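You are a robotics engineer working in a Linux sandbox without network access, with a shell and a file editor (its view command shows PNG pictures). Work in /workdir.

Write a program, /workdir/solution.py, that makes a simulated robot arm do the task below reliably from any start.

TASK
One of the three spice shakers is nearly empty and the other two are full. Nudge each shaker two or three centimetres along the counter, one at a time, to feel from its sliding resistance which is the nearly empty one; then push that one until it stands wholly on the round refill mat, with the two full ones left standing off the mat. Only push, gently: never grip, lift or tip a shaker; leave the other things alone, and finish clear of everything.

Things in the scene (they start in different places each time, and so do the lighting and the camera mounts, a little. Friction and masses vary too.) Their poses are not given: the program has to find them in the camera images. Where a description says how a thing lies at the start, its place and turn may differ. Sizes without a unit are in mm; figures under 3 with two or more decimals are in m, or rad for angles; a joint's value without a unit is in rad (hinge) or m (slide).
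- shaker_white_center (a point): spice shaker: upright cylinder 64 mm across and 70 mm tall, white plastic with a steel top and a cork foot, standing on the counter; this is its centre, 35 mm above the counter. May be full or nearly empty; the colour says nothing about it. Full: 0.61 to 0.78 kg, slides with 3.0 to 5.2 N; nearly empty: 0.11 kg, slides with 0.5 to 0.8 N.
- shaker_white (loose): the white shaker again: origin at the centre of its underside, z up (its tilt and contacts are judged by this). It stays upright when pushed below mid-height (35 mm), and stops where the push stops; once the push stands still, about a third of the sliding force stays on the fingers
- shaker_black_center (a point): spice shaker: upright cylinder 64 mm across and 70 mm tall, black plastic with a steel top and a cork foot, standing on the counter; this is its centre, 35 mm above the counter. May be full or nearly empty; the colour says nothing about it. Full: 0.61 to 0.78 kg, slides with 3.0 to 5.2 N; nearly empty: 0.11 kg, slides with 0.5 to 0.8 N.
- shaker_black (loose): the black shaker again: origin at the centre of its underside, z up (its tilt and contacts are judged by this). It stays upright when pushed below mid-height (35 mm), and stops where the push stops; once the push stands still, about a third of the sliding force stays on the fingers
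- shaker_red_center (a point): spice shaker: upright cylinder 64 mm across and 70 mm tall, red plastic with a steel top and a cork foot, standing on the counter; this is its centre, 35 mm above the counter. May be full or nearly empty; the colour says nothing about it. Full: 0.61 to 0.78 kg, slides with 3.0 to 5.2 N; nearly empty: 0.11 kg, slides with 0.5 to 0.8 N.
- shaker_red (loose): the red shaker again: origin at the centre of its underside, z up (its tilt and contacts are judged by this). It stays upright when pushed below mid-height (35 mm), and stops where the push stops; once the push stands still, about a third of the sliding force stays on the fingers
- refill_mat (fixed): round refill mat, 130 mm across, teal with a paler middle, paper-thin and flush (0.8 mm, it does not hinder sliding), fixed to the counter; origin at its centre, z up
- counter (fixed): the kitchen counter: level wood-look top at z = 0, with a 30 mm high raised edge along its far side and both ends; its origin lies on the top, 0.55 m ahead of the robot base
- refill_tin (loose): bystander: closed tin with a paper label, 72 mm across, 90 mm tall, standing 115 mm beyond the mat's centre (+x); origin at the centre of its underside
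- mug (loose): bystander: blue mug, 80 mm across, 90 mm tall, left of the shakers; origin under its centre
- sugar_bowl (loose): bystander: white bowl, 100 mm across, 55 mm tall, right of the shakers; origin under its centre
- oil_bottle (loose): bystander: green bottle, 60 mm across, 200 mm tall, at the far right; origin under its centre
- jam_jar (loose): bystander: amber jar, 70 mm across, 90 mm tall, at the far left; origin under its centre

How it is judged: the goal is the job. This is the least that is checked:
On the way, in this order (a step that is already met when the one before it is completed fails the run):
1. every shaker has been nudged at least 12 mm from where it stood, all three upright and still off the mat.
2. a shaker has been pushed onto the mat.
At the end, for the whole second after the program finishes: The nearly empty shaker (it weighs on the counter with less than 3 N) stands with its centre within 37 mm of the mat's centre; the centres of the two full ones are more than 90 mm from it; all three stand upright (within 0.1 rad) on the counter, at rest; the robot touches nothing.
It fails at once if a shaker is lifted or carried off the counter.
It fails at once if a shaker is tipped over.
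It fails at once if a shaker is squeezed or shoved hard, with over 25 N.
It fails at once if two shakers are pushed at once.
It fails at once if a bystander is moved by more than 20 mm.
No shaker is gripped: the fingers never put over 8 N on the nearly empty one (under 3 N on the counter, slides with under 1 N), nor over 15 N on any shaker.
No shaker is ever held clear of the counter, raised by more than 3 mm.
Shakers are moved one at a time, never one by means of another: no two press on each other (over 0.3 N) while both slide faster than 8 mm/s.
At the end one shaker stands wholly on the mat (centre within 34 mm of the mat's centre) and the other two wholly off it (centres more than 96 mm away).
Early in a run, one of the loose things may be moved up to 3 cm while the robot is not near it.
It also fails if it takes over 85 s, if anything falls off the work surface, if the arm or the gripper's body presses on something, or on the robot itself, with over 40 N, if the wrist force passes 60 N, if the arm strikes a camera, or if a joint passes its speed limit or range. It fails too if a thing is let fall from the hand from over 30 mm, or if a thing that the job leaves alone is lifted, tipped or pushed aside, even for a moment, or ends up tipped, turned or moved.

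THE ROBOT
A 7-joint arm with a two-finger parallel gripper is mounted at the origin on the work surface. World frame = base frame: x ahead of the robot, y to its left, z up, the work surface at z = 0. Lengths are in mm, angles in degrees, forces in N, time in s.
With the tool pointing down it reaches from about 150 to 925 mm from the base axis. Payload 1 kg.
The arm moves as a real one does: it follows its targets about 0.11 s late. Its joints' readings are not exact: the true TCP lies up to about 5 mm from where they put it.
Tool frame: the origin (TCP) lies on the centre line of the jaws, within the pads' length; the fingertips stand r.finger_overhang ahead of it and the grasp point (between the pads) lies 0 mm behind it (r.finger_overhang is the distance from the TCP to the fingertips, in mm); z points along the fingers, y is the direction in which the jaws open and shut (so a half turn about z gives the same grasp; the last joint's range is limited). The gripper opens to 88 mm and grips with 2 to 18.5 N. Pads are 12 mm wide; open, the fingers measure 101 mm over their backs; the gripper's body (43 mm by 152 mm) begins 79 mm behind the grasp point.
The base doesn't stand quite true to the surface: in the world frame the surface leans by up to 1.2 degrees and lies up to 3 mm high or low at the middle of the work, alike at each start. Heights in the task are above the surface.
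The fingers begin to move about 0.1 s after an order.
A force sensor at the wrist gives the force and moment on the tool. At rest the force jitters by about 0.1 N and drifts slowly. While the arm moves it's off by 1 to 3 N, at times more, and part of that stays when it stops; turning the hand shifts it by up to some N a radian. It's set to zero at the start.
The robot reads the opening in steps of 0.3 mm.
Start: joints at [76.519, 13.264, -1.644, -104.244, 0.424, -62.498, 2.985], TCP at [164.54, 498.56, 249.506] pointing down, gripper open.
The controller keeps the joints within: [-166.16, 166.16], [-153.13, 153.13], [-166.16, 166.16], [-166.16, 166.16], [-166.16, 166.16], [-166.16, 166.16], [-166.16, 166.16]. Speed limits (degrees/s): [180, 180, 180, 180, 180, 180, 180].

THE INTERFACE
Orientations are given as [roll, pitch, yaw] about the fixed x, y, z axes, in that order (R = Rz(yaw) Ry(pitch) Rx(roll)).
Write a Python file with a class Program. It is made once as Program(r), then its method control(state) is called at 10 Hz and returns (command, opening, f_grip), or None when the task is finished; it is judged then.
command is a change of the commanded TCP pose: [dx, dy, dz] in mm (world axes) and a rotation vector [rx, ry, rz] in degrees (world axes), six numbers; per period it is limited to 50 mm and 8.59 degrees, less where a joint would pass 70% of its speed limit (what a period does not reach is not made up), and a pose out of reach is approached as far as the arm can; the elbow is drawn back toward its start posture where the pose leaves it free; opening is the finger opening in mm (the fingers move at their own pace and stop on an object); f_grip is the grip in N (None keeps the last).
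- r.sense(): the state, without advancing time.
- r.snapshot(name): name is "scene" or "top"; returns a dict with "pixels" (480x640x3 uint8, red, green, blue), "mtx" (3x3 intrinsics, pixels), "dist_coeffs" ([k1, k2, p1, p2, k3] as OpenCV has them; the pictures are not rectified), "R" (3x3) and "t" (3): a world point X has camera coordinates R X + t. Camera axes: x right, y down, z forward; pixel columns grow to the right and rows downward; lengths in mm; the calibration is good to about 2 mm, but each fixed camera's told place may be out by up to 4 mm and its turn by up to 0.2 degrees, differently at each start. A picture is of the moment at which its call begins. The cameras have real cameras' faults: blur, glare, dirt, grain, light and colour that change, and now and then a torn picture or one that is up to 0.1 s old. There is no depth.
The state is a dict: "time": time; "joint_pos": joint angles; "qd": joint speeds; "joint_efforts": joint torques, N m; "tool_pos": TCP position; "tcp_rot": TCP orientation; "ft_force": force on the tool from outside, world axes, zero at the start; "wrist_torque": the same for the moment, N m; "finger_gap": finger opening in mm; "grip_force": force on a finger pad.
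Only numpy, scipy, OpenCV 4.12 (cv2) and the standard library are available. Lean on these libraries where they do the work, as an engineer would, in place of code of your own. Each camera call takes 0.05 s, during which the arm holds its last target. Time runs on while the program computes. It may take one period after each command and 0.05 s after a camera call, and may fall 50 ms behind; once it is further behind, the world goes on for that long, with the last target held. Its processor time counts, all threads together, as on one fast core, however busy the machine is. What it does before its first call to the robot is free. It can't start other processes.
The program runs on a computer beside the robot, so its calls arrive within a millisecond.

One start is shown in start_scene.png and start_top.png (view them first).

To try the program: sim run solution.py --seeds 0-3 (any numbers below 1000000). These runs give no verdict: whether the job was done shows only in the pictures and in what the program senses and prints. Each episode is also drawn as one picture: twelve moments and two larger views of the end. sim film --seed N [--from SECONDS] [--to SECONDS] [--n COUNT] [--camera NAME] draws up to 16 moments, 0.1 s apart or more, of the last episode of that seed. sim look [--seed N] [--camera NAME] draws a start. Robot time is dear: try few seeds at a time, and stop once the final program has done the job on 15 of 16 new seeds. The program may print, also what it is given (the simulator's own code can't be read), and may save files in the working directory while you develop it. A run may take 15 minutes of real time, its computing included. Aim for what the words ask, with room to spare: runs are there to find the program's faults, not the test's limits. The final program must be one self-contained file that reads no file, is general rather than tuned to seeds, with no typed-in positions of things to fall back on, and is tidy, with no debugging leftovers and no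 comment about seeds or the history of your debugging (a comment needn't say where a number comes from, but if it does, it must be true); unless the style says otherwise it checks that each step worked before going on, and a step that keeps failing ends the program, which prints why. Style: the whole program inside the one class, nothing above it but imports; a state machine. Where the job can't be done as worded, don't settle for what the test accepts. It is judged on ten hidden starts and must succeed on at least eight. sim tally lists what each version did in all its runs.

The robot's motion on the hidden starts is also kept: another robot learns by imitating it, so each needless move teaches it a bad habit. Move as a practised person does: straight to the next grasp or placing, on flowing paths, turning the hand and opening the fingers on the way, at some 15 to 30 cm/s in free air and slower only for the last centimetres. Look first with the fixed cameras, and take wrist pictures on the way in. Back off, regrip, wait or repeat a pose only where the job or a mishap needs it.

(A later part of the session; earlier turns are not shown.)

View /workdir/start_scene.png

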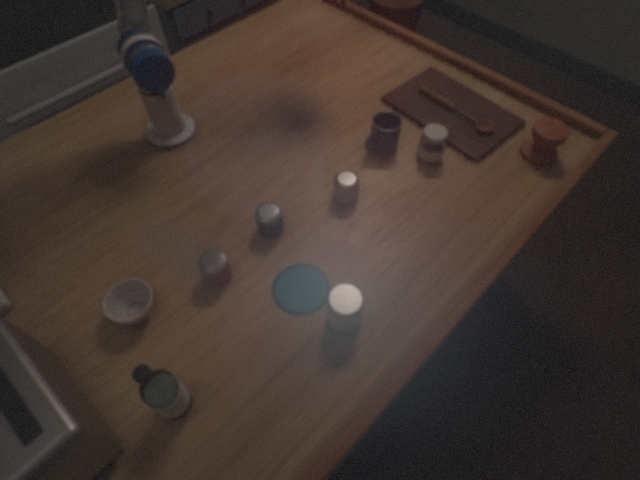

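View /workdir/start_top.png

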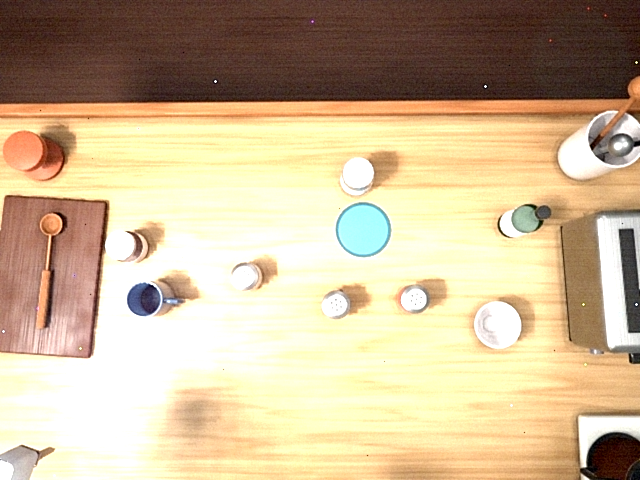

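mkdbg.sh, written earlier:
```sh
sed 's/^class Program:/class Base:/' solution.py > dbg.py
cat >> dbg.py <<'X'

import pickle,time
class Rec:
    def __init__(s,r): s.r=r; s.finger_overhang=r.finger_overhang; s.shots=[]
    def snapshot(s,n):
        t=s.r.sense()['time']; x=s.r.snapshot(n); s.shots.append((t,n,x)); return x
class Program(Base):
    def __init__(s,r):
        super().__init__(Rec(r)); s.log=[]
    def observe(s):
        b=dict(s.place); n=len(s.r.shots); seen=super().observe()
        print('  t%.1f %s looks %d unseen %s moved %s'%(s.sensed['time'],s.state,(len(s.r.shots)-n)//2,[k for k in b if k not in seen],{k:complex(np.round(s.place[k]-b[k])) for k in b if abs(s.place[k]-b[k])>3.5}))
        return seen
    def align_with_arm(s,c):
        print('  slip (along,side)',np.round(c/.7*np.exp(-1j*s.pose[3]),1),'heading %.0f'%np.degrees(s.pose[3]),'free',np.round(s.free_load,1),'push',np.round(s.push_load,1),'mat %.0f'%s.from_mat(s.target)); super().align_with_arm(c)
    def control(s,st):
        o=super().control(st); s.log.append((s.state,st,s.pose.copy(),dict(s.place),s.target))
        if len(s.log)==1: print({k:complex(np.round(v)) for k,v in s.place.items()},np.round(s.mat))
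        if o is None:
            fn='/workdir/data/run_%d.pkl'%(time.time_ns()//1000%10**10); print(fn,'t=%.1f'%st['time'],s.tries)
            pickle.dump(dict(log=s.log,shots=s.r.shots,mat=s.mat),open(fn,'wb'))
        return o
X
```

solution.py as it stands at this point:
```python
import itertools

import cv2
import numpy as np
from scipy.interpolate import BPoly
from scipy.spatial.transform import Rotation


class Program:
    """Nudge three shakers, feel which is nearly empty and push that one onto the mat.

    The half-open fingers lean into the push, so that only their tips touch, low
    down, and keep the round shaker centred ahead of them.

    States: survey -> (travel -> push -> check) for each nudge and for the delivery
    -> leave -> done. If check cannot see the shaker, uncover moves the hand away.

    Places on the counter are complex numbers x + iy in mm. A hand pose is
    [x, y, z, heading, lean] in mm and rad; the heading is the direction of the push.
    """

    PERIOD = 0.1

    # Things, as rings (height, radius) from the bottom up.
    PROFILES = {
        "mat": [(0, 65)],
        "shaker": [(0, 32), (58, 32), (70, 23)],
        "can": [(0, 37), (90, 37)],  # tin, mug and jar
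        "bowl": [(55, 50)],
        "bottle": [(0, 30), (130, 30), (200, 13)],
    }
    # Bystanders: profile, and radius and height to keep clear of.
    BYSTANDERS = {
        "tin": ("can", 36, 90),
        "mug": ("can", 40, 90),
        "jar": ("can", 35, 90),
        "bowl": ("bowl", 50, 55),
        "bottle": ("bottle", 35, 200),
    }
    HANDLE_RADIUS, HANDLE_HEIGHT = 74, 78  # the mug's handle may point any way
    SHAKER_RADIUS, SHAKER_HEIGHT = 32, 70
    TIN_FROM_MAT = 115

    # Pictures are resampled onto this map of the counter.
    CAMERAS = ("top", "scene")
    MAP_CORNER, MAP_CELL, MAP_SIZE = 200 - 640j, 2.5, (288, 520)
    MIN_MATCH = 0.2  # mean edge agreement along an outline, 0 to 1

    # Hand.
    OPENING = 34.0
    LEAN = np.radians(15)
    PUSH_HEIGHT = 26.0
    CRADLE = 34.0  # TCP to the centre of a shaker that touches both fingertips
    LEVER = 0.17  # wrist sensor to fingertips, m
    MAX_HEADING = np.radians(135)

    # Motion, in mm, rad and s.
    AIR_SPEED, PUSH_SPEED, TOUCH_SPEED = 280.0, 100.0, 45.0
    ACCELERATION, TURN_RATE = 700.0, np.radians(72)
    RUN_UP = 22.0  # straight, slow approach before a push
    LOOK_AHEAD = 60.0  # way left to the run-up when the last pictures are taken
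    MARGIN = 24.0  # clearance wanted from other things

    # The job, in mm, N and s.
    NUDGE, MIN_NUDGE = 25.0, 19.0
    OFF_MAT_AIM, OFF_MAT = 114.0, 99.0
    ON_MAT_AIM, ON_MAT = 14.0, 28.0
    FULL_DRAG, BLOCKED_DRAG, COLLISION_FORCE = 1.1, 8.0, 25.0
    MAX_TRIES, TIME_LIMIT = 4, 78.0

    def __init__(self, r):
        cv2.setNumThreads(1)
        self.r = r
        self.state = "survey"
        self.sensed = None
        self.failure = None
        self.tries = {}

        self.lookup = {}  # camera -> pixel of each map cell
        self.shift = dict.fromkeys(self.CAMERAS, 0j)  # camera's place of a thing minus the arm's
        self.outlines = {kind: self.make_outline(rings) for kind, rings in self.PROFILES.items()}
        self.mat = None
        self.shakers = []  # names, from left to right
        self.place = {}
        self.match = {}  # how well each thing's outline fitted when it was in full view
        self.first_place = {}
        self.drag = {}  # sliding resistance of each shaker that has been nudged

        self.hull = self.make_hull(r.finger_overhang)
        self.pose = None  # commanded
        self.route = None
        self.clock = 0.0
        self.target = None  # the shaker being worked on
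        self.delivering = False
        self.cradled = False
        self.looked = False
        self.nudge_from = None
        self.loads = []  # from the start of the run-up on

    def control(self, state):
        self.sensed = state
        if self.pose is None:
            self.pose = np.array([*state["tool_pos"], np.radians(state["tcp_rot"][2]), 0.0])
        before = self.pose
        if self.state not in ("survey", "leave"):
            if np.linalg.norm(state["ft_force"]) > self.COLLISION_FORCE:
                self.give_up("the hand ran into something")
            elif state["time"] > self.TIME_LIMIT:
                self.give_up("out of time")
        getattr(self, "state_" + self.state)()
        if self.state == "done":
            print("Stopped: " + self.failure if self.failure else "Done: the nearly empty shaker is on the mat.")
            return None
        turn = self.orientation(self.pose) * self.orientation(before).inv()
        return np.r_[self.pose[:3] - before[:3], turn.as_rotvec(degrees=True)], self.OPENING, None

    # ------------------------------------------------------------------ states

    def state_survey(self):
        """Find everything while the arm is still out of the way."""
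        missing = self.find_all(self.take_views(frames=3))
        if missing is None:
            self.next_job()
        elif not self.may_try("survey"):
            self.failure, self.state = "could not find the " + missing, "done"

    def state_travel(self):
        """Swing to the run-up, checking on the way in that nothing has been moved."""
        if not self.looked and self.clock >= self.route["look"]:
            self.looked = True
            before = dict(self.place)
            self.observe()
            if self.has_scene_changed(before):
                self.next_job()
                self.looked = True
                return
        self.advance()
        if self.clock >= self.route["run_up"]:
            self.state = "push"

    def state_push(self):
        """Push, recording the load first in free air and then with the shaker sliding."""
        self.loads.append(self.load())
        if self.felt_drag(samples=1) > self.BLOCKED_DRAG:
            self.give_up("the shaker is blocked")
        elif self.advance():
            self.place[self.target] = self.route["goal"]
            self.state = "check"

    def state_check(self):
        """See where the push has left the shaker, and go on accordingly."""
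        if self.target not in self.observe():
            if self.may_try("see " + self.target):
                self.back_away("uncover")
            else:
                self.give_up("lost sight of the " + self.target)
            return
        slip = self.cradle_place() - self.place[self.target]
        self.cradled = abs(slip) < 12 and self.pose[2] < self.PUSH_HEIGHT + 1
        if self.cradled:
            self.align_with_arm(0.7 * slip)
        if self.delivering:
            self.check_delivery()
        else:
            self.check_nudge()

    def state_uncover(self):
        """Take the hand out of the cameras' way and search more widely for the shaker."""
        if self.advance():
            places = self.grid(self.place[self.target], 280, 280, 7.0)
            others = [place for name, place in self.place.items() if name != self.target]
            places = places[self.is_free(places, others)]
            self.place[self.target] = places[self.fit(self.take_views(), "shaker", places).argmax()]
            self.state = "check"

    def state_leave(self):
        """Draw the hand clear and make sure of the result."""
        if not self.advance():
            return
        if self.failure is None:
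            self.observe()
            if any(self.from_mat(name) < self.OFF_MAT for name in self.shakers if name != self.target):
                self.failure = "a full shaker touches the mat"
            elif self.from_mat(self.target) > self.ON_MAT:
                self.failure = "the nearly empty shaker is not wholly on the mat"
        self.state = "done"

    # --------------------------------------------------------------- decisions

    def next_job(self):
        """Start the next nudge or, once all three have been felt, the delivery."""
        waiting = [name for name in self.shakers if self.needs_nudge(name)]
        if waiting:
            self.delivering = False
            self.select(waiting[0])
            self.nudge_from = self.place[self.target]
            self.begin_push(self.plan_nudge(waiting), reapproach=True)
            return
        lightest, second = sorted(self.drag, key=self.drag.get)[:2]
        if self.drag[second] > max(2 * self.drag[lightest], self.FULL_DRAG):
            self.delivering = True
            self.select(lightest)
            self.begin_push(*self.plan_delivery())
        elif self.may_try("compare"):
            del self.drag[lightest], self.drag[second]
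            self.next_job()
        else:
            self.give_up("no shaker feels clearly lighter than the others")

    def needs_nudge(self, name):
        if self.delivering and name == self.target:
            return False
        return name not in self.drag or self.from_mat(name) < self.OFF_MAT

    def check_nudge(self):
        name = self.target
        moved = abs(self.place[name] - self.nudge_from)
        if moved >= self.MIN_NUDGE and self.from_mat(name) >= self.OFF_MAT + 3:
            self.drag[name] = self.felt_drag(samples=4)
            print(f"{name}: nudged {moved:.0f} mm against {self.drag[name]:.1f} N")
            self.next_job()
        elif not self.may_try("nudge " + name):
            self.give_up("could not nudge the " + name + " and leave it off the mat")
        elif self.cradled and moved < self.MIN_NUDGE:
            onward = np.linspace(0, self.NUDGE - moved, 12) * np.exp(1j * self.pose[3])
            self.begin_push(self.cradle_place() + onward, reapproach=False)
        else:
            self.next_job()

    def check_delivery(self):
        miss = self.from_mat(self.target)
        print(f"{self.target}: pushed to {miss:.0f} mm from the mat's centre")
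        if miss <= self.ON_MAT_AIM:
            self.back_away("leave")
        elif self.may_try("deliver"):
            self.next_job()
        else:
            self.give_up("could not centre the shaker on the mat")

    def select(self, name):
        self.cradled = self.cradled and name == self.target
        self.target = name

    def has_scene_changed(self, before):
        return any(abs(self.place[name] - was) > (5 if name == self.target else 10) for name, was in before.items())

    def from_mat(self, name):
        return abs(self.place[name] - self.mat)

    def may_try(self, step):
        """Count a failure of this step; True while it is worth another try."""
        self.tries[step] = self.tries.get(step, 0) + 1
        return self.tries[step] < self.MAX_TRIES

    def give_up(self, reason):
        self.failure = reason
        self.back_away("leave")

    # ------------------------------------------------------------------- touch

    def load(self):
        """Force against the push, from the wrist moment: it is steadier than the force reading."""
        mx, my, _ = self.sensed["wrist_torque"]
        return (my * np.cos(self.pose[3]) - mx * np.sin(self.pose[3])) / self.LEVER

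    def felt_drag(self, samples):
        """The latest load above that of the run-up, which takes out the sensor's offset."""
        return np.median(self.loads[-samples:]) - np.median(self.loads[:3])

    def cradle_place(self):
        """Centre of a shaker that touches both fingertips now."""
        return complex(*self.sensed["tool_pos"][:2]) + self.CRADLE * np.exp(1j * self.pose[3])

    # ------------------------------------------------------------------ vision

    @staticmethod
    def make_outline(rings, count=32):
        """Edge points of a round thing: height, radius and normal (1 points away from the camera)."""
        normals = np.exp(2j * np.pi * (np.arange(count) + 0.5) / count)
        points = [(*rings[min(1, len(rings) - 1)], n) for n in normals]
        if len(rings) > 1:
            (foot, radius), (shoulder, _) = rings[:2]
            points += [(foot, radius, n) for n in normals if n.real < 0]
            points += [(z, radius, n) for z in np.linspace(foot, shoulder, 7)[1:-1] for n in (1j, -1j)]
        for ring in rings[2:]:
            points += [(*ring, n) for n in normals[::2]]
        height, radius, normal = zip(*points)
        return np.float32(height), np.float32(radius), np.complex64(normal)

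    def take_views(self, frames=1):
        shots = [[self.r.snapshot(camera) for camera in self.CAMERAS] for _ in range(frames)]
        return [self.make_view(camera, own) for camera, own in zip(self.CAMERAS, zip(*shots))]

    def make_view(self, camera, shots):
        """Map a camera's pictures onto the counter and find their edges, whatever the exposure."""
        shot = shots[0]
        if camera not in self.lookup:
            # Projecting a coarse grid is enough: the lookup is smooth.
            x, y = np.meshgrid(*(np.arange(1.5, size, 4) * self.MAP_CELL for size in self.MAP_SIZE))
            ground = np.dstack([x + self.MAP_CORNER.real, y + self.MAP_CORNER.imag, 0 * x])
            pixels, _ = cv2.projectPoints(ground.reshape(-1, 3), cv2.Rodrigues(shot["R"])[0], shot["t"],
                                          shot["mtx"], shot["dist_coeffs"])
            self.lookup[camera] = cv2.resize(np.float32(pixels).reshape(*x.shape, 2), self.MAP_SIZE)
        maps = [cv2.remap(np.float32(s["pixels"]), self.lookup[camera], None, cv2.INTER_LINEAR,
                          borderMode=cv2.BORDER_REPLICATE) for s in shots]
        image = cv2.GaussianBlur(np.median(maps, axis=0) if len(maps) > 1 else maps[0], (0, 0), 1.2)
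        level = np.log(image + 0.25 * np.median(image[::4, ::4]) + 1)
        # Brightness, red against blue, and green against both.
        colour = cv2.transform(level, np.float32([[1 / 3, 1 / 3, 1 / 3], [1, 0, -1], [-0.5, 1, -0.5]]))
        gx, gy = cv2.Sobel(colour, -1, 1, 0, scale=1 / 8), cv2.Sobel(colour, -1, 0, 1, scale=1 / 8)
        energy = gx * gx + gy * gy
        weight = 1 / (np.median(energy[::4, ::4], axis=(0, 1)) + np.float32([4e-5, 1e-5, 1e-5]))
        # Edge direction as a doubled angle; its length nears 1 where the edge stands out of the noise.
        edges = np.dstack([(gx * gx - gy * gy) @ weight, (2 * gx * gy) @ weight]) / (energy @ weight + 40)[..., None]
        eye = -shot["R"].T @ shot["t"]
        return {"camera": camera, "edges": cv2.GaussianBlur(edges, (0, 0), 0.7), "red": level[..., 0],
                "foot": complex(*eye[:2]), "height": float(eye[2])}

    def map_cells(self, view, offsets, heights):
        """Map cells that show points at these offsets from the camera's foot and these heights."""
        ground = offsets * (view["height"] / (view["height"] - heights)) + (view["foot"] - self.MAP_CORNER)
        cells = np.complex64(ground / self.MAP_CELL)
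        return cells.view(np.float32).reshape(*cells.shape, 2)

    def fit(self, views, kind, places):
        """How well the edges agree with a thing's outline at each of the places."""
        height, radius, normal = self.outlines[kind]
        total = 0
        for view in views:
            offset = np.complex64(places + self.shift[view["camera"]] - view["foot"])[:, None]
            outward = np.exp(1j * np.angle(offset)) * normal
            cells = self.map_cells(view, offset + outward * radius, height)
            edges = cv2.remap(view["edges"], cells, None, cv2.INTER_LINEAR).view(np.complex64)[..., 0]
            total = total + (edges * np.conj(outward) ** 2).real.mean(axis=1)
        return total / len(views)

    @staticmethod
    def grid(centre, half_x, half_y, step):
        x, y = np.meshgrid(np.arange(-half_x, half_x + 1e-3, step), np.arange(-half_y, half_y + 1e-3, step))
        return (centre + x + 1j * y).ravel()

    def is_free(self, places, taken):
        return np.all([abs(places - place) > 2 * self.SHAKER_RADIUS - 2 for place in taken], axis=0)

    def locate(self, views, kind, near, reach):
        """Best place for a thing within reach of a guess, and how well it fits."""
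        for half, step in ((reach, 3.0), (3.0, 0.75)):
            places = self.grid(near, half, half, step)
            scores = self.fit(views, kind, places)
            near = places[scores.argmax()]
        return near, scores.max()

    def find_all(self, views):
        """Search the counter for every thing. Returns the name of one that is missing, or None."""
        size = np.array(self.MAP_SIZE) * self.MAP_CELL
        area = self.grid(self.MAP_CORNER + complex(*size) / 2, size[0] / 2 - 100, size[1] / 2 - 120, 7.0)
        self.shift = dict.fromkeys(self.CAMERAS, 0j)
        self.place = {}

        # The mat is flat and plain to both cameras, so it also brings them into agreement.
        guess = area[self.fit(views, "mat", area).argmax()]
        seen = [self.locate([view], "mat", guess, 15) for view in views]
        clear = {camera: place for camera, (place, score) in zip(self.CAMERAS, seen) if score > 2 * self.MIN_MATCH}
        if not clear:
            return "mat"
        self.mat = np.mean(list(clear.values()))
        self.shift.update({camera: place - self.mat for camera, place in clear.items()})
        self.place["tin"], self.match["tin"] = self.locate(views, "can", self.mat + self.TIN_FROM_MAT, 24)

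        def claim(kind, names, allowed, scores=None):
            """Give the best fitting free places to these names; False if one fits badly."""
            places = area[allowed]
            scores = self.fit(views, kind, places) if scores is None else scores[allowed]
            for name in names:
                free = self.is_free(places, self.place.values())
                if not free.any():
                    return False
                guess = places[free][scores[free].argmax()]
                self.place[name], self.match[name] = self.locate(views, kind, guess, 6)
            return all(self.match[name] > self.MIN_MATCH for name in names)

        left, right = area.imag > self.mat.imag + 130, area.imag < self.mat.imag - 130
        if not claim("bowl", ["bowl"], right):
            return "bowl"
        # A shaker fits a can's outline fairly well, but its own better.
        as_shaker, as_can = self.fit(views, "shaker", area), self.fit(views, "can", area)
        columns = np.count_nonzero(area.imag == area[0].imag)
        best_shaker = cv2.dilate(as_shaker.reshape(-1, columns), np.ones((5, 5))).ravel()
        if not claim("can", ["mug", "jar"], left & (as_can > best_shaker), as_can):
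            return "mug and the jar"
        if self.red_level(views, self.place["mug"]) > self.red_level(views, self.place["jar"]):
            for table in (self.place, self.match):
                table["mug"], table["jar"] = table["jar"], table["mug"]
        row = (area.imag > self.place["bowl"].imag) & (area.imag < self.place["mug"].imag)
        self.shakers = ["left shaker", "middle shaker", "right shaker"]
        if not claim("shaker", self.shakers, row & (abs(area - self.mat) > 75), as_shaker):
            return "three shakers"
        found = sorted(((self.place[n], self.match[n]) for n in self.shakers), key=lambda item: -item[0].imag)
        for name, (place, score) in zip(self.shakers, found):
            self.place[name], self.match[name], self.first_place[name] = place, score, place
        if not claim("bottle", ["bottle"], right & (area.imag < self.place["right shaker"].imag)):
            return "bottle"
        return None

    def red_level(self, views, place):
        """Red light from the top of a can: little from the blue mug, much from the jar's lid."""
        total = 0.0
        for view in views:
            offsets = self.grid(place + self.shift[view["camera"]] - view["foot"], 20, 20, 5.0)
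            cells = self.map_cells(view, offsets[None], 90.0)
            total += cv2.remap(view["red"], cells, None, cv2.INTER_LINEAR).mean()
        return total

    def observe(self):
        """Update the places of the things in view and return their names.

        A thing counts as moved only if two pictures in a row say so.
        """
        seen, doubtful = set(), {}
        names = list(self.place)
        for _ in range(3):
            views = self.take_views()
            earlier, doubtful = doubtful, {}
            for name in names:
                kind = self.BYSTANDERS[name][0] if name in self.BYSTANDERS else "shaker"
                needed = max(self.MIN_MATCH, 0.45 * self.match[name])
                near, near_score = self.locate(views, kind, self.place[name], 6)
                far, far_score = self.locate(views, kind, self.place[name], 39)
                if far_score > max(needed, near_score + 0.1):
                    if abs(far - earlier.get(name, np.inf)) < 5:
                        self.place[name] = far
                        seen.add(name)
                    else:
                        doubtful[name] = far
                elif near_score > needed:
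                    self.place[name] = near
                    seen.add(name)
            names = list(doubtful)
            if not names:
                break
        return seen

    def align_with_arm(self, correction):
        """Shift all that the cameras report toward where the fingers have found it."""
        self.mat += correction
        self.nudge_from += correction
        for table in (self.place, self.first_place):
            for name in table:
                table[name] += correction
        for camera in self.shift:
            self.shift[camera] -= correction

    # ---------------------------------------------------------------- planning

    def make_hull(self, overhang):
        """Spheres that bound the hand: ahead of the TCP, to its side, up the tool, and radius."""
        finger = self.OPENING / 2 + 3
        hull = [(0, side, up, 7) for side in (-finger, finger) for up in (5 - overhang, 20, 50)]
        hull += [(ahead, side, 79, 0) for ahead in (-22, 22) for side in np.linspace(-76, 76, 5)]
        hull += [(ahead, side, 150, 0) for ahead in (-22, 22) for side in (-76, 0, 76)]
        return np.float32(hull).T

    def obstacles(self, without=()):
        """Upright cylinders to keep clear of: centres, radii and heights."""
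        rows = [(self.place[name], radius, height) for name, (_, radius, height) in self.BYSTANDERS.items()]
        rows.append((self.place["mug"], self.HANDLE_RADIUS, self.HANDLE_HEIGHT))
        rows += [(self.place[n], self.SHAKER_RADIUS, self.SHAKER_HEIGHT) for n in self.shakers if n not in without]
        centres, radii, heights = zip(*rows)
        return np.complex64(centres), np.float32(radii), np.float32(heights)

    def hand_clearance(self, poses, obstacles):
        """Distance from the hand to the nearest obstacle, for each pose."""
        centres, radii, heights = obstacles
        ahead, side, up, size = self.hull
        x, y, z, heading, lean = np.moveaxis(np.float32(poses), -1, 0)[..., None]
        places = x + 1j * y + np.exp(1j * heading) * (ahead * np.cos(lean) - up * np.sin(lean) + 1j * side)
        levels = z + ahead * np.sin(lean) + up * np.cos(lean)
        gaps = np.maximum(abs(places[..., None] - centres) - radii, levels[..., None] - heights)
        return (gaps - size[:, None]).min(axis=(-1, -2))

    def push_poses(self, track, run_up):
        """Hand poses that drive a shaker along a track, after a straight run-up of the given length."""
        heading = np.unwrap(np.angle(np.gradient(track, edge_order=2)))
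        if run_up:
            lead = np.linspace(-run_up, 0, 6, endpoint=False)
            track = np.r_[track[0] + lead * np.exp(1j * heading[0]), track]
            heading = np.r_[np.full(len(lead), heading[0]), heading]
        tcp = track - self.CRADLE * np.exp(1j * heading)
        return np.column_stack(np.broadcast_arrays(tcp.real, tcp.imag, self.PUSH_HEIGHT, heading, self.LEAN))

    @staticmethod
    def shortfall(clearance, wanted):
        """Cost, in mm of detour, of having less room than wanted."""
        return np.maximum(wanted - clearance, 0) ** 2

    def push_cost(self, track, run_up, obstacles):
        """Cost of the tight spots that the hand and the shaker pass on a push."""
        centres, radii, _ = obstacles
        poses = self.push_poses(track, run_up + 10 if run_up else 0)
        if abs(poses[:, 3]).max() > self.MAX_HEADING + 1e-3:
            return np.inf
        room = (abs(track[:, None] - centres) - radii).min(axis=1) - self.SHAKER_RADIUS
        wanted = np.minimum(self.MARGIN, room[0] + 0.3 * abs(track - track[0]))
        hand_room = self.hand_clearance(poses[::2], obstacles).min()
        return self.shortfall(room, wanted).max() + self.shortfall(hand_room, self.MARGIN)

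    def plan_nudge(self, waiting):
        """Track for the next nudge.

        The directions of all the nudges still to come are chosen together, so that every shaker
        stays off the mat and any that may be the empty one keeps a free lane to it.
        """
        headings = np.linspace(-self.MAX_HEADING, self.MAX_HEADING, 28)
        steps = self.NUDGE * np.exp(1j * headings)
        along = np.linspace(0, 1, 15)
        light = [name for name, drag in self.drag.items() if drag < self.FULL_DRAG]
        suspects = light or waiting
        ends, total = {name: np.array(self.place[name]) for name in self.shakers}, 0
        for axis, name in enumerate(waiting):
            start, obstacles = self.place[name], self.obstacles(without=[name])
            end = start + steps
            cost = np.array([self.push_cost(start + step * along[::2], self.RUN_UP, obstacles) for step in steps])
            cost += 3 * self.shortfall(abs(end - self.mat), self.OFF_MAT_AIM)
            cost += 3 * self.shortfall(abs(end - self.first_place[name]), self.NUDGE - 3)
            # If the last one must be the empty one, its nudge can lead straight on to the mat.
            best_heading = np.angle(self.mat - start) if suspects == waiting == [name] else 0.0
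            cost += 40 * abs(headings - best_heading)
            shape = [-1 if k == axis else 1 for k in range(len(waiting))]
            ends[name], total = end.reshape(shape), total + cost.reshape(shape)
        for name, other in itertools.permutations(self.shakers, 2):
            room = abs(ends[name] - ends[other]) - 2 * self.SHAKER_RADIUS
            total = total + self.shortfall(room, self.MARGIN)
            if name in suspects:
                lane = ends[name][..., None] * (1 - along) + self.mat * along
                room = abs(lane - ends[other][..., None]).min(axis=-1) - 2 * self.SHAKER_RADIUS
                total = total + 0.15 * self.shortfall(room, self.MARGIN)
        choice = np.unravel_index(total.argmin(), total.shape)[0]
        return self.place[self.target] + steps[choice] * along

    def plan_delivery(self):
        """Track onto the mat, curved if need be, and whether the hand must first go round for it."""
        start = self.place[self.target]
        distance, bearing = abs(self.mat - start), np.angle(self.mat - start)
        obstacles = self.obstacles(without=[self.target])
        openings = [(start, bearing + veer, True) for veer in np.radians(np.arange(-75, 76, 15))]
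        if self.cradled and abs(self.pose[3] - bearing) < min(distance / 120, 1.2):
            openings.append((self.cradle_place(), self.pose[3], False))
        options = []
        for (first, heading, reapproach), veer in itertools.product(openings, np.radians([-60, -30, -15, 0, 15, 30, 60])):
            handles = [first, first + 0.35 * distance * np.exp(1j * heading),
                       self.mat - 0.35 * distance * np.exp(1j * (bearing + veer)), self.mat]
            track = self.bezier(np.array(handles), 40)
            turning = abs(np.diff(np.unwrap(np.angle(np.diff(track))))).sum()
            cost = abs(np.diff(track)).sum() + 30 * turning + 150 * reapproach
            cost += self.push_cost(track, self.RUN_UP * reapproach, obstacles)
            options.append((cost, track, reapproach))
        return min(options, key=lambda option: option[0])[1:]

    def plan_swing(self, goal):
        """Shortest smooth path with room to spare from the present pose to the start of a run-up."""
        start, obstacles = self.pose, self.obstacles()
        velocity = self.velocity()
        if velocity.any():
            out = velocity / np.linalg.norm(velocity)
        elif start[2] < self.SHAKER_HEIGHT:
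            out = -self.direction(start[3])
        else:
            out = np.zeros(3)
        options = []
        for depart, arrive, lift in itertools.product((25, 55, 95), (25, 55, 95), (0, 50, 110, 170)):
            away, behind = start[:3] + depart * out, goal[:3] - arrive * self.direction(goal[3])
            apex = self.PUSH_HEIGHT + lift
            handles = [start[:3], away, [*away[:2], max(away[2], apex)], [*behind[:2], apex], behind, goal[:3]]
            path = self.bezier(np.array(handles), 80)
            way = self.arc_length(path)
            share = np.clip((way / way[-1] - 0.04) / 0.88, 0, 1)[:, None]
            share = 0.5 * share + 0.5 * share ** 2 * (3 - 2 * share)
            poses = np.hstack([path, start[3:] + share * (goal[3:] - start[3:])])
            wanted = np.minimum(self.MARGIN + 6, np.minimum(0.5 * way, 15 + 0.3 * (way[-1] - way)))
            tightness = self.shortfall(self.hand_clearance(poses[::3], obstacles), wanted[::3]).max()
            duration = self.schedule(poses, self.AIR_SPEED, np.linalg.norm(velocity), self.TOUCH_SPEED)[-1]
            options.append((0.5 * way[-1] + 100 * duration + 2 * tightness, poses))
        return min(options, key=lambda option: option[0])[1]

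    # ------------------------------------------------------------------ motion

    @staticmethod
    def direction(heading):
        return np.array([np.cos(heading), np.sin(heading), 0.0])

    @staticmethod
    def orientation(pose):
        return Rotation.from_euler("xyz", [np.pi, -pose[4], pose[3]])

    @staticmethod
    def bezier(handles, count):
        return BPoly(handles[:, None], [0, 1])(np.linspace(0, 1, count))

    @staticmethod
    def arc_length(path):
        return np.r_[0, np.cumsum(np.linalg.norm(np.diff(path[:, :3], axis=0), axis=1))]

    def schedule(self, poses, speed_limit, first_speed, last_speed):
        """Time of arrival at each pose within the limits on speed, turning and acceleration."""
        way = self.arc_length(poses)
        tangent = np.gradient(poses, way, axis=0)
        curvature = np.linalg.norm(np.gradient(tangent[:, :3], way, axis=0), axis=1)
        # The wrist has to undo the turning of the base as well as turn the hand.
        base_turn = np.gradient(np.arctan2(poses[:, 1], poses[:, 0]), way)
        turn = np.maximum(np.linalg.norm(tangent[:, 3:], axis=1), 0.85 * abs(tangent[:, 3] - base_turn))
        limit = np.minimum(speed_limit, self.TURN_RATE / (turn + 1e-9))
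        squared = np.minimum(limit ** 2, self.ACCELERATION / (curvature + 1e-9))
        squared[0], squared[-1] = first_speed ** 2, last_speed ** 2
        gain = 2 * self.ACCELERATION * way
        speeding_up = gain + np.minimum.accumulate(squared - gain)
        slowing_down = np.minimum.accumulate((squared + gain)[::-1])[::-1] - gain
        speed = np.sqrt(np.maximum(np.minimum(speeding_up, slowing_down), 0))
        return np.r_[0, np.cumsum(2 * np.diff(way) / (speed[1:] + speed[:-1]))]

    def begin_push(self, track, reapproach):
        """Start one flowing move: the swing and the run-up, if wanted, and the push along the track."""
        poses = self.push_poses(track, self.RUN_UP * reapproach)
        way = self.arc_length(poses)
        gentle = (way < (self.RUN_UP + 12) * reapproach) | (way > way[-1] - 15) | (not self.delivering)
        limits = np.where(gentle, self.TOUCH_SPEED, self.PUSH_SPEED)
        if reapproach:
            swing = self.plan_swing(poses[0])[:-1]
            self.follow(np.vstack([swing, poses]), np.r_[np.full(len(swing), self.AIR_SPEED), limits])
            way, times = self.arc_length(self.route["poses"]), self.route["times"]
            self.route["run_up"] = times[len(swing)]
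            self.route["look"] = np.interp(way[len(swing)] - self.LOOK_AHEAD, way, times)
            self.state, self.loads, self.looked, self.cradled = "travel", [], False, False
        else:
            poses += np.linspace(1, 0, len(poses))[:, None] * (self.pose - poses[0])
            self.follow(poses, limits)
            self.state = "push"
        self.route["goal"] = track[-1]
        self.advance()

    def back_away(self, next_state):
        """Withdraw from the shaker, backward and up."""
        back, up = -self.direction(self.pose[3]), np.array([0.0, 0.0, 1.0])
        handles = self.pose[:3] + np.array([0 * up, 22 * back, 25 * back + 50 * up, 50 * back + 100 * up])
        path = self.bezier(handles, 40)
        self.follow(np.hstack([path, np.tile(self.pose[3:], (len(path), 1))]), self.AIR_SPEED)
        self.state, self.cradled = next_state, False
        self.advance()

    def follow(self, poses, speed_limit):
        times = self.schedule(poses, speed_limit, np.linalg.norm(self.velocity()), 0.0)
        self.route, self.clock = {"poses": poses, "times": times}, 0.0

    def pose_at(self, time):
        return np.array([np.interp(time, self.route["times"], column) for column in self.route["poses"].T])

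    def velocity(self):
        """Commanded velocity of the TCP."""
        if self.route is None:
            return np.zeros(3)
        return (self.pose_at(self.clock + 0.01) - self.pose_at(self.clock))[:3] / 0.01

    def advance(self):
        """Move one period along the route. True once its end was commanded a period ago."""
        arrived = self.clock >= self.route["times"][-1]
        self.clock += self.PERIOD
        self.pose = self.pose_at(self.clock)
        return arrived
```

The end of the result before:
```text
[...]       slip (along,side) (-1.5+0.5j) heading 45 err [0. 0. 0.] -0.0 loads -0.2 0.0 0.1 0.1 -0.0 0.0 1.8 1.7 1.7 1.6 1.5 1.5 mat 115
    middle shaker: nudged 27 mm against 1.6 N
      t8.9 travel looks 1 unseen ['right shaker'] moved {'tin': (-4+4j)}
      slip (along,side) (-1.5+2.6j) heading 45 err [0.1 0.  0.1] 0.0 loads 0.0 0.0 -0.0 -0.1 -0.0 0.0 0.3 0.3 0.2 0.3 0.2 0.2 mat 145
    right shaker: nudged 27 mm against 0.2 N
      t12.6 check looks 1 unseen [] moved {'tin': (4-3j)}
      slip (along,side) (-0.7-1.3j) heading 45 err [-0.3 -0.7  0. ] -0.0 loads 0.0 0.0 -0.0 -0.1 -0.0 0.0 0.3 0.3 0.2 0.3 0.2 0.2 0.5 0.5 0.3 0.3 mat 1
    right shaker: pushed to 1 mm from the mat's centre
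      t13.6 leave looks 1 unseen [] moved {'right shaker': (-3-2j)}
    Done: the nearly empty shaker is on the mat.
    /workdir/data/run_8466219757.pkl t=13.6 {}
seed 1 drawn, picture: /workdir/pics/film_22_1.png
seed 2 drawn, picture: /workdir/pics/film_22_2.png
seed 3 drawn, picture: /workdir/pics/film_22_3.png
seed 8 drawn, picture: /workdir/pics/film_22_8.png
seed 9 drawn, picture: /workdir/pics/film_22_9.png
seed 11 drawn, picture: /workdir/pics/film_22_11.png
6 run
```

```bash
cd /workdir; python3 - <<'E'
import pickle,numpy as np,glob
np.set_printoptions(precision=0,suppress=True,linewidth=200)
for f,a,b in (('8451050876',6.4,8.6),('8450754616',3.8,6.4)):
    L=pickle.load(open(f'data/run_{f}.pkl','rb'))['log']
    for st,s,p,*_ in L:
        if a<s['time']<b: print(st,'%.2f'%s['time'],p[:3],'%.0f'%np.degrees(p[3]),s['tool_pos'],s['joint_pos'],s['qd'])
    print()
# lag model on runs without clipping
A=[];B=[];T=[]
for f in ('8306222719','8311063968','8466219757','8434585471'):
    L=pickle.load(open(f'data/run_{f}.pkl','rb'))['log']
    t=np.array([l[1]['time'] for l in L]); X=np.array([l[1]['tool_pos'] for l in L]); C=np.array([l[2][:3] for l in L])
    for i in range(5,len(L)):
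        for k in range(3):
            A.append([C[i-j,k]-C[i-1,k] for j in (2,3,4)]); B.append(X[i,k]-C[i-1,k]); T.append(abs(t[i]-t[i-3]-.3)<.01)
A,B,T=map(np.array,(A,B,T)); w=np.linalg.lstsq(A[T],B[T],rcond=None)[0]; r=A@w-B
print(w*100,r[T].std(),abs(r[T]).max(),abs(r[~T]).max())
E
```

```text
travel 6.45 [428.  64.  26.] -5 [442.  64.  26.] [  25.   24.  -11. -134.   -3.   -9.   24.] [ 3.  0. -2. -1.  1.  2.  0.]
travel 6.55 [410.  65.  26.] -3 [439.  64.  26.] [  26.   24.  -12. -134.   -3.   -8.   24.] [ 9. -3. -5. -8.  2.  4.  1.]
travel 6.65 [393.  61.  26.] -1 [428.  65.  26.] [  27.   23.  -12. -135.   -3.   -8.   24.] [  9.  -8.  -4. -18.  -0.   9.  -4.]
travel 6.75 [381.  52.  26.] 1 [411.  64.  26.] [  27.   22.  -12. -137.   -3.   -6.   23.] [ -0. -12.   1. -24.  -4.  13. -13.]
travel 6.85 [372.  35.  26.] 3 [394.  59.  26.] [  27.   21.  -12. -140.   -4.   -5.   21.] [-19. -13.  13. -22.  -7.  12. -22.]
travel 6.95 [367.  10.  26.] 8 [381.  49.  26.] [  23.   20.  -10. -142.   -4.   -4.   18.] [-53. -14.  33. -20. -13.  10. -38.]
travel 7.05 [365. -15.  26.] 12 [373.  33.  26.] [  16.   18.   -5. -144.   -6.   -3.   13.] [-102.  -16.   64.  -20.  -25.    6.  -54.]
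travel 7.15 [365. -40.  26.] 17 [368.  12.  25.] [   4.   17.    3. -146.   -9.   -3.    7.] [-123.  -13.   83.  -15.  -26.   -0.  -56.]
travel 7.25 [366. -64.  26.] 21 [366.  -9.  25.] [  -9.   16.   11. -147.  -11.   -3.    2.] [-126.   -7.   90.  -10.  -22.   -6.  -57.]
travel 7.35 [368. -89.  26.] 26 [366. -29.  25.] [ -21.   15.   20. -148.  -13.   -4.   -4.] [-126.   -2.   93.   -5.  -17.  -12.  -60.]
travel 7.45 [ 370. -115.   26.] 31 [367. -50.  25.] [ -34.   15.   30. -148.  -14.   -5.  -11.] [-126.    3.   93.    0.  -13.  -18.  -69.]
travel 7.55 [ 373. -143.   26.] 36 [368. -73.  25.] [ -46.   16.   39. -148.  -15.   -8.  -19.] [-114.   11.   79.    7.   -3.  -26.  -83.]
travel 7.65 [ 378. -170.   26.] 40 [370. -99.  25.] [ -56.   17.   45. -146.  -15.  -10.  -28.] [-91.  17.  55.  17.  -1. -32. -87.]
travel 7.75 [ 383. -193.   26.] 43 [ 373. -127.   25.] [ -64.   19.   50. -144.  -15.  -14.  -36.] [-66.  20.  31.  23.  -2. -34. -80.]
travel 7.85 [ 389. -208.   26.] 44 [ 378. -153.   25.] [ -70.   21.   52. -142.  -15.  -17.  -44.] [-40.  19.  11.  26.  -1. -31. -65.]
travel 8.05 [ 396. -215.   26.] 45 [ 384. -179.   25.] [ -73.   23.   52. -139.  -15.  -20.  -51.] [ -5.   7.  -1.  12.   2. -14. -27.]
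travel 8.15 [ 404. -213.   26.] 45 [ 390. -189.   25.] [ -73.   24.   52. -137.  -14.  -22.  -53.] [  1.   8. -11.  17.   5. -11. -23.]
travel 8.25 [ 413. -205.   26.] 45 [ 397. -197.   25.] [ -72.   25.   50. -136.  -14.  -22.  -55.] [ 15.   4. -15.  12.   8.  -5. -11.]
push 8.35 [ 418. -201.   26.] 45 [ 405. -195.   25.] [ -70.   25.   49. -135.  -13.  -23.  -56.] [ 25.   1. -17.   8.   9.  -0.  -1.]
push 8.45 [ 421. -197.   26.] 45 [ 413. -189.   25.] [ -68.   25.   47. -134.  -12.  -23.  -56.] [ 24.  -0. -15.   5.  10.   1.  -2.]
push 8.55 [ 425. -194.   26.] 45 [ 418. -183.   25.] [ -66.   25.   46. -134.  -11.  -23.  -56.] [ 18.  -0. -13.   4.  10.   1.  -5.]

travel 3.85 [434. 216.  30.] -5 [447. 215.  26.] [  50.   30.  -18. -125.   -3.  -15.   42.] [ 2.  0. -0. -0. -1.  0.  2.]
travel 3.95 [423. 213.  42.] -4 [444. 216.  26.] [  50.   29.  -18. -125.   -3.  -15.   43.] [10. -5. -5. -7. -0.  0.  6.]
travel 4.05 [414. 203.  59.] -2 [434. 215.  31.] [  51.   28.  -19. -126.   -3.  -15.   43.] [ 13. -16.  -7. -12.  -4.  -6.   2.]
travel 4.15 [406. 185.  78.] 1 [423. 211.  43.] [  52.   26.  -19. -128.   -4.  -16.   43.] [  4. -28.  -3. -14.  -9. -11. -11.]
travel 4.25 [400. 163.  94.] 5 [414. 202.  60.] [  52.   23.  -19. -129.   -5.  -17.   41.] [-14. -39.   3. -16. -12. -14. -32.]
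travel 4.35 [396. 139. 107.] 9 [407. 184.  78.] [  50.   19.  -19. -131.   -6.  -18.   36.] [-35. -42.  15. -17.  -7. -14. -55.]
travel 4.45 [392. 113. 117.] 14 [401. 162.  94.] [  45.   15.  -17. -133.   -6.  -20.   29.] [-54. -40.  24. -16.   7. -13. -81.]
travel 4.55 [390.  87. 124.] 19 [396. 138. 107.] [  39.   11.  -14. -134.   -4.  -21.   19.] [ -65.  -34.   27.  -12.   25.  -13. -109.]
travel 4.65 [387.  61. 129.] 24 [393. 113. 117.] [  33.    8.  -12. -135.   -1.  -22.    8.] [ -62.  -24.   19.   -7.   38.  -14. -120.]
travel 4.75 [385.  36. 131.] 29 [390.  89. 124.] [  27.    6.  -10. -135.    4.  -24.   -5.] [ -54.  -14.    9.   -2.   43.  -15. -122.]
travel 4.85 [383.  11. 132.] 34 [388.  67. 127.] [  22.    5.  -10. -135.    8.  -25.  -18.] [ -48.   -7.    2.   -0.   43.  -16. -123.]
travel 4.95 [382. -14. 131.] 38 [385.  45. 129.] [  17.    5.  -10. -135.   12.  -27.  -30.] [ -45.   -1.   -2.    4.   41.  -18. -123.]
travel 5.05 [381. -39. 128.] 43 [384.  23. 130.] [  13.    5.  -10. -135.   16.  -29.  -43.] [ -45.    3.   -7.    7.   37.  -20. -124.]
travel 5.15 [380. -64. 123.] 48 [382.  -1. 129.] [   8.    5.  -11. -134.   20.  -31.  -55.] [ -47.   10.   -6.    9.   32.  -21. -122.]
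travel 5.25 [379. -91. 114.] 52 [382. -26. 126.] [   3.    7.  -11. -133.   23.  -33.  -67.] [ -49.   15.   -4.   11.   26.  -20. -116.]
travel 5.35 [ 379. -116.  101.] 57 [381. -51. 121.] [  -2.    8.  -12. -132.   25.  -35.  -79.] [ -50.   21.   -0.   12.   20.  -17. -110.]
travel 5.45 [ 381. -136.   85.] 60 [380. -78. 112.] [  -6.   11.  -12. -130.   27.  -36.  -89.] [-49.  26.   2.  13.  15. -12. -99.]
travel 5.55 [ 383. -147.   69.] 62 [ 381. -103.   99.] [ -11.   14.  -11. -129.   29.  -37.  -99.] [-44.  30.   9.  11.  12.  -3. -83.]
travel 5.65 [ 387. -150.   54.] 64 [ 382. -122.   84.] [ -15.   16.  -10. -128.   30.  -37. -106.] [-33.  28.  13.   8.   9.   5. -58.]
travel 5.75 [ 392. -146.   41.] 65 [ 384. -133.   68.] [ -18.   19.   -8. -128.   31.  -36. -110.] [-21.  23.  14.   4.   8.  11. -36.]
travel 5.95 [ 398. -135.   32.] 65 [ 388. -137.   50.] [ -20.   22.   -7. -127.   31.  -35. -114.] [ -4.   9.  10.   1.   5.  11. -10.]
travel 6.05 [ 405. -122.   27.] 65 [ 394. -132.   40.] [ -20.   23.   -5. -127.   32.  -33. -115.] [ 0. 14. 15.  0.  7. 15. -1.]
travel 6.15 [ 408. -114.   26.] 65 [ 401. -122.   31.] [ -20.   24.   -4. -127.   33.  -32. -114.] [ 8.  8. 12. -2.  5. 14. 10.]
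push 6.25 [ 410. -109.   26.] 65 [ 406. -110.   26.] [ -19.   24.   -3. -128.   33.  -31. -113.] [10.  2.  8. -2.  1.  8. 12.]
push 6.35 [ 412. -105.   26.] 65 [ 410. -102.   24.] [ -18.   25.   -3. -128.   33.  -30. -112.] [ 6.  0.  5. -1.  0.  4. 10.]

[63. 22. -3.] 0.5805340308470213 2.592930145029703 6.39076117063631
```

```bash
cd /workdir; python3 - <<'E'
s=open('solution.py').read()
def rep(a,b):
    global s
    assert s.count(a)==1,a
    s=s.replace(a,b)
rep('''        # The wrist has to undo the turning of the base as well as turn the hand.
        base_turn = np.gradient(np.arctan2(poses[:, 1], poses[:, 0]), way)
        turn = np.maximum(np.linalg.norm(tangent[:, 3:], axis=1), 0.85 * abs(tangent[:, 3] - base_turn))
        limit = np.minimum(speed_limit, self.TURN_RATE / (turn + 1e-9))
''','''        # Close in, the elbow swivels and the base turns faster than the hand's bearing.
        # The wrist has to undo that as well as turn the hand.
        swivel = np.maximum(1, self.SWIVEL_RADIUS / np.hypot(poses[:, 0], poses[:, 1])) ** 3
        base_turn = swivel * np.gradient(np.arctan2(poses[:, 1], poses[:, 0]), way)
        joint_turn = np.maximum(abs(base_turn), abs(tangent[:, 3] - base_turn))
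        slowness = np.maximum(np.linalg.norm(tangent[:, 3:], axis=1) / self.TURN_RATE, joint_turn / self.JOINT_RATE)
        limit = np.minimum(speed_limit, 1 / (slowness + 1e-9))
''')
rep('''    ACCELERATION, TURN_RATE = 700.0, np.radians(72)
''','''    ACCELERATION, TURN_RATE, JOINT_RATE = 700.0, np.radians(72), np.radians(118)
    SWIVEL_RADIUS = 530.0
''')
rep("    PERIOD = 0.1\n","    PERIOD, ARM_LAG = 0.1, 0.105\n")
rep('''        turn = self.orientation(self.pose) * self.orientation(before).inv()
        return np.r_[self.pose[:3] - before[:3], turn.as_rotvec(degrees=True)], self.OPENING, None
''','''        now = self.r.sense()["time"]
        self.history = self.history[-8:] + [(now, *before), (now + self.PERIOD - 1e-3, *self.pose)]
        return self.step_to(self.pose, before[:3], self.orientation(before)) + self.catch_up(), self.OPENING, None
''')
rep("        self.route = None\n","        self.history = []  # (time, *pose) of the latest commands\n        self.route = None\n")
rep('''    def schedule(self''','''    def step_to(self, pose, position, orientation):
        """Command that leads from a position and orientation to a pose."""
        return np.r_[pose[:3] - position, (self.orientation(pose) * orientation.inv()).as_rotvec(degrees=True)]

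    def catch_up(self):
        """Extra command that makes up, bit by bit, for motion that the controller has clipped."""
        times, *columns = np.transpose(self.history)
        due = np.array([np.interp(self.sensed["time"] - self.ARM_LAG, times, column) for column in columns])
        orientation = Rotation.from_euler("xyz", self.sensed["tcp_rot"], degrees=True)
        error = self.step_to(due, self.sensed["tool_pos"], orientation)
        tolerance = np.repeat([1.5, 0.5], 3)
        return 0.25 * (error - np.clip(error, -tolerance, tolerance))

    def schedule(self''')
# delivery is checked after the hand has withdrawn
a=s.index('    def state_check(self):'); b=s.index('    # --------------------------------------------------------------- decisions')
s=s[:a]+'''    def state_withdraw(self):
        if self.advance():
            self.state = "check"

    def state_check(self):
        """See where the push has left the shaker, and go on accordingly."""
        if self.target not in self.observe():
            if not self.may_try("see " + self.target):
                self.give_up("lost sight of the " + self.target)
            elif self.is_hand_down():
                self.back_away("withdraw")
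            else:
                self.search_for(self.target)
            return
        slip = self.cradle_place() - self.place[self.target]
        self.cradled = self.is_hand_down() and abs(slip) < 12
        if self.cradled:
            self.align_with_arm(0.7 * slip)
        if self.delivering:
            self.check_delivery()
        else:
            self.check_nudge()

    def state_abort(self):
        if self.advance():
            self.state = "done"

'''+s[b:]
rep('''            self.place[self.target] = self.route["goal"]
            self.state = "check"
''','''            self.place[self.target] = self.route["goal"]
            if self.delivering:
                self.back_away("withdraw")
            else:
                self.state = "check"
''')
rep('''        if miss <= self.ON_MAT_AIM:
            self.back_away("leave")
''','''        if miss <= self.ON_MAT and not any(self.needs_nudge(name) for name in self.shakers):
            self.state = "done"
''')
rep('"could not centre the shaker on the mat"','"could not get the nearly empty shaker, and it alone, onto the mat"')
rep("    ON_MAT_AIM, ON_MAT = 14.0, 28.0\n","")
rep("OFF_MAT_AIM, OFF_MAT = 114.0, 99.0","OFF_MAT_AIM, OFF_MAT, ON_MAT = 114.0, 99.0, 20.0  # from the mat's centre")
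rep('''        self.failure = reason
        self.back_away("leave")
''','''        self.failure = reason
        if self.is_hand_down():
            self.back_away("abort")
        else:
            self.state = "done"
''')
rep('''self.failure, self.state = "could not find the " + missing, "done"''','''self.give_up("could not find the " + missing)''')
rep('("survey", "leave")','("survey", "abort")')
rep('''        elif start[2] < self.SHAKER_HEIGHT:''','''        elif self.is_hand_down():''')
rep('''    def step_to(self''','''    def is_hand_down(self):
        return self.pose[2] < self.SHAKER_HEIGHT

    def step_to(self''')
rep('''    def align_with_arm(self''','''    def search_for(self, name):
        """Search widely for a shaker that is not where it should be."""
        places = self.grid(self.place[name], 280, 280, 7.0)
        places = places[self.is_free(places, [place for other, place in self.place.items() if other != name])]
        self.place[name] = places[self.fit(self.take_views(), "shaker", places).argmax()]

    def align_with_arm(self''')
rep('''    States: survey -> (travel -> push -> check) for each nudge and for the delivery
    -> leave -> done. If check cannot see the shaker, uncover moves the hand away.
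''','''    States: survey, then travel -> push -> check for each nudge, then
    travel -> push -> withdraw -> check for the delivery, then done.
    A step that keeps failing leads through abort, which lifts the hand, to done.
''')
open('solution.py','w').write(s)
E
sh mkdbg.sh; sim run dbg.py --seeds 1,8,6,7,10,12
```

```text
seed 1: stopped at 0.30 s: the program stopped with an error, or used up its computing time (0.3 s)
  peaks (forces smoothed over 0.04 s; joint_speed as a share of its limit): {'wrist_N': 0.01, 'joint_speed': 0.0}
  printed:
    Traceback (most recent call last):
      File "/workdir/dbg.py", line 707, in control
        o=super().control(st); s.log.append((s.state,st,s.pose.copy(),dict(s.place),s.target))
      File "/workdir/dbg.py", line 116, in control
        now = self.r.sense()["time"]
              ^^^^^^^^^^^^
    AttributeError: 'Rec' object has no attribute 'sense'
seed 8: stopped at 0.30 s: the program stopped with an error, or used up its computing time (0.3 s)
  peaks (forces smoothed over 0.04 s; joint_speed as a share of its limit): {'wrist_N': 0.01, 'joint_speed': 0.0}
  printed:
    Traceback (most recent call last):
      File "/workdir/dbg.py", line 707, in control
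        o=super().control(st); s.log.append((s.state,st,s.pose.copy(),dict(s.place),s.target))
      File "/workdir/dbg.py", line 116, in control
        now = self.r.sense()["time"]
              ^^^^^^^^^^^^
    AttributeError: 'Rec' object has no attribute 'sense'
seed 6: stopped at 0.30 s: the program stopped with an error, or used up its computing time (0.3 s)
  peaks (forces smoothed over 0.04 s; joint_speed as a share of its limit): {'wrist_N': 0.01, 'joint_speed': 0.0}
  printed:
    Traceback (most recent call last):
      File "/workdir/dbg.py", line 707, in control
        o=super().control(st); s.log.append((s.state,st,s.pose.copy(),dict(s.place),s.target))
      File "/workdir/dbg.py", line 116, in control
        now = self.r.sense()["time"]
              ^^^^^^^^^^^^
    AttributeError: 'Rec' object has no attribute 'sense'
seed 7: stopped at 0.30 s: the program stopped with an error, or used up its computing time (0.3 s)
  peaks (forces smoothed over 0.04 s; joint_speed as a share of its limit): {'wrist_N': 0.01, 'joint_speed': 0.0}
  printed:
    Traceback (most recent call last):
      File "/workdir/dbg.py", line 707, in control
        o=super().control(st); s.log.append((s.state,st,s.pose.copy(),dict(s.place),s.target))
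      File "/workdir/dbg.py", line 116, in control
        now = self.r.sense()["time"]
              ^^^^^^^^^^^^
    AttributeError: 'Rec' object has no attribute 'sense'
seed 10: stopped at 0.30 s: the program stopped with an error, or used up its computing time (0.3 s)
  peaks (forces smoothed over 0.04 s; joint_speed as a share of its limit): {'wrist_N': 0.01, 'joint_speed': 0.0}
  printed:
    Traceback (most recent call last):
      File "/workdir/dbg.py", line 707, in control
        o=super().control(st); s.log.append((s.state,st,s.pose.copy(),dict(s.place),s.target))
      File "/workdir/dbg.py", line 116, in control
        now = self.r.sense()["time"]
              ^^^^^^^^^^^^
    AttributeError: 'Rec' object has no attribute 'sense'
seed 12: stopped at 0.30 s: the program stopped with an error, or used up its computing time (0.3 s)
  peaks (forces smoothed over 0.04 s; joint_speed as a share of its limit): {'wrist_N': 0.01, 'joint_speed': 0.0}
  printed:
    Traceback (most recent call last):
      File "/workdir/dbg.py", line 707, in control
        o=super().control(st); s.log.append((s.state,st,s.pose.copy(),dict(s.place),s.target))
      File "/workdir/dbg.py", line 116, in control
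        now = self.r.sense()["time"]
              ^^^^^^^^^^^^
    AttributeError: 'Rec' object has no attribute 'sense'
6 run
```

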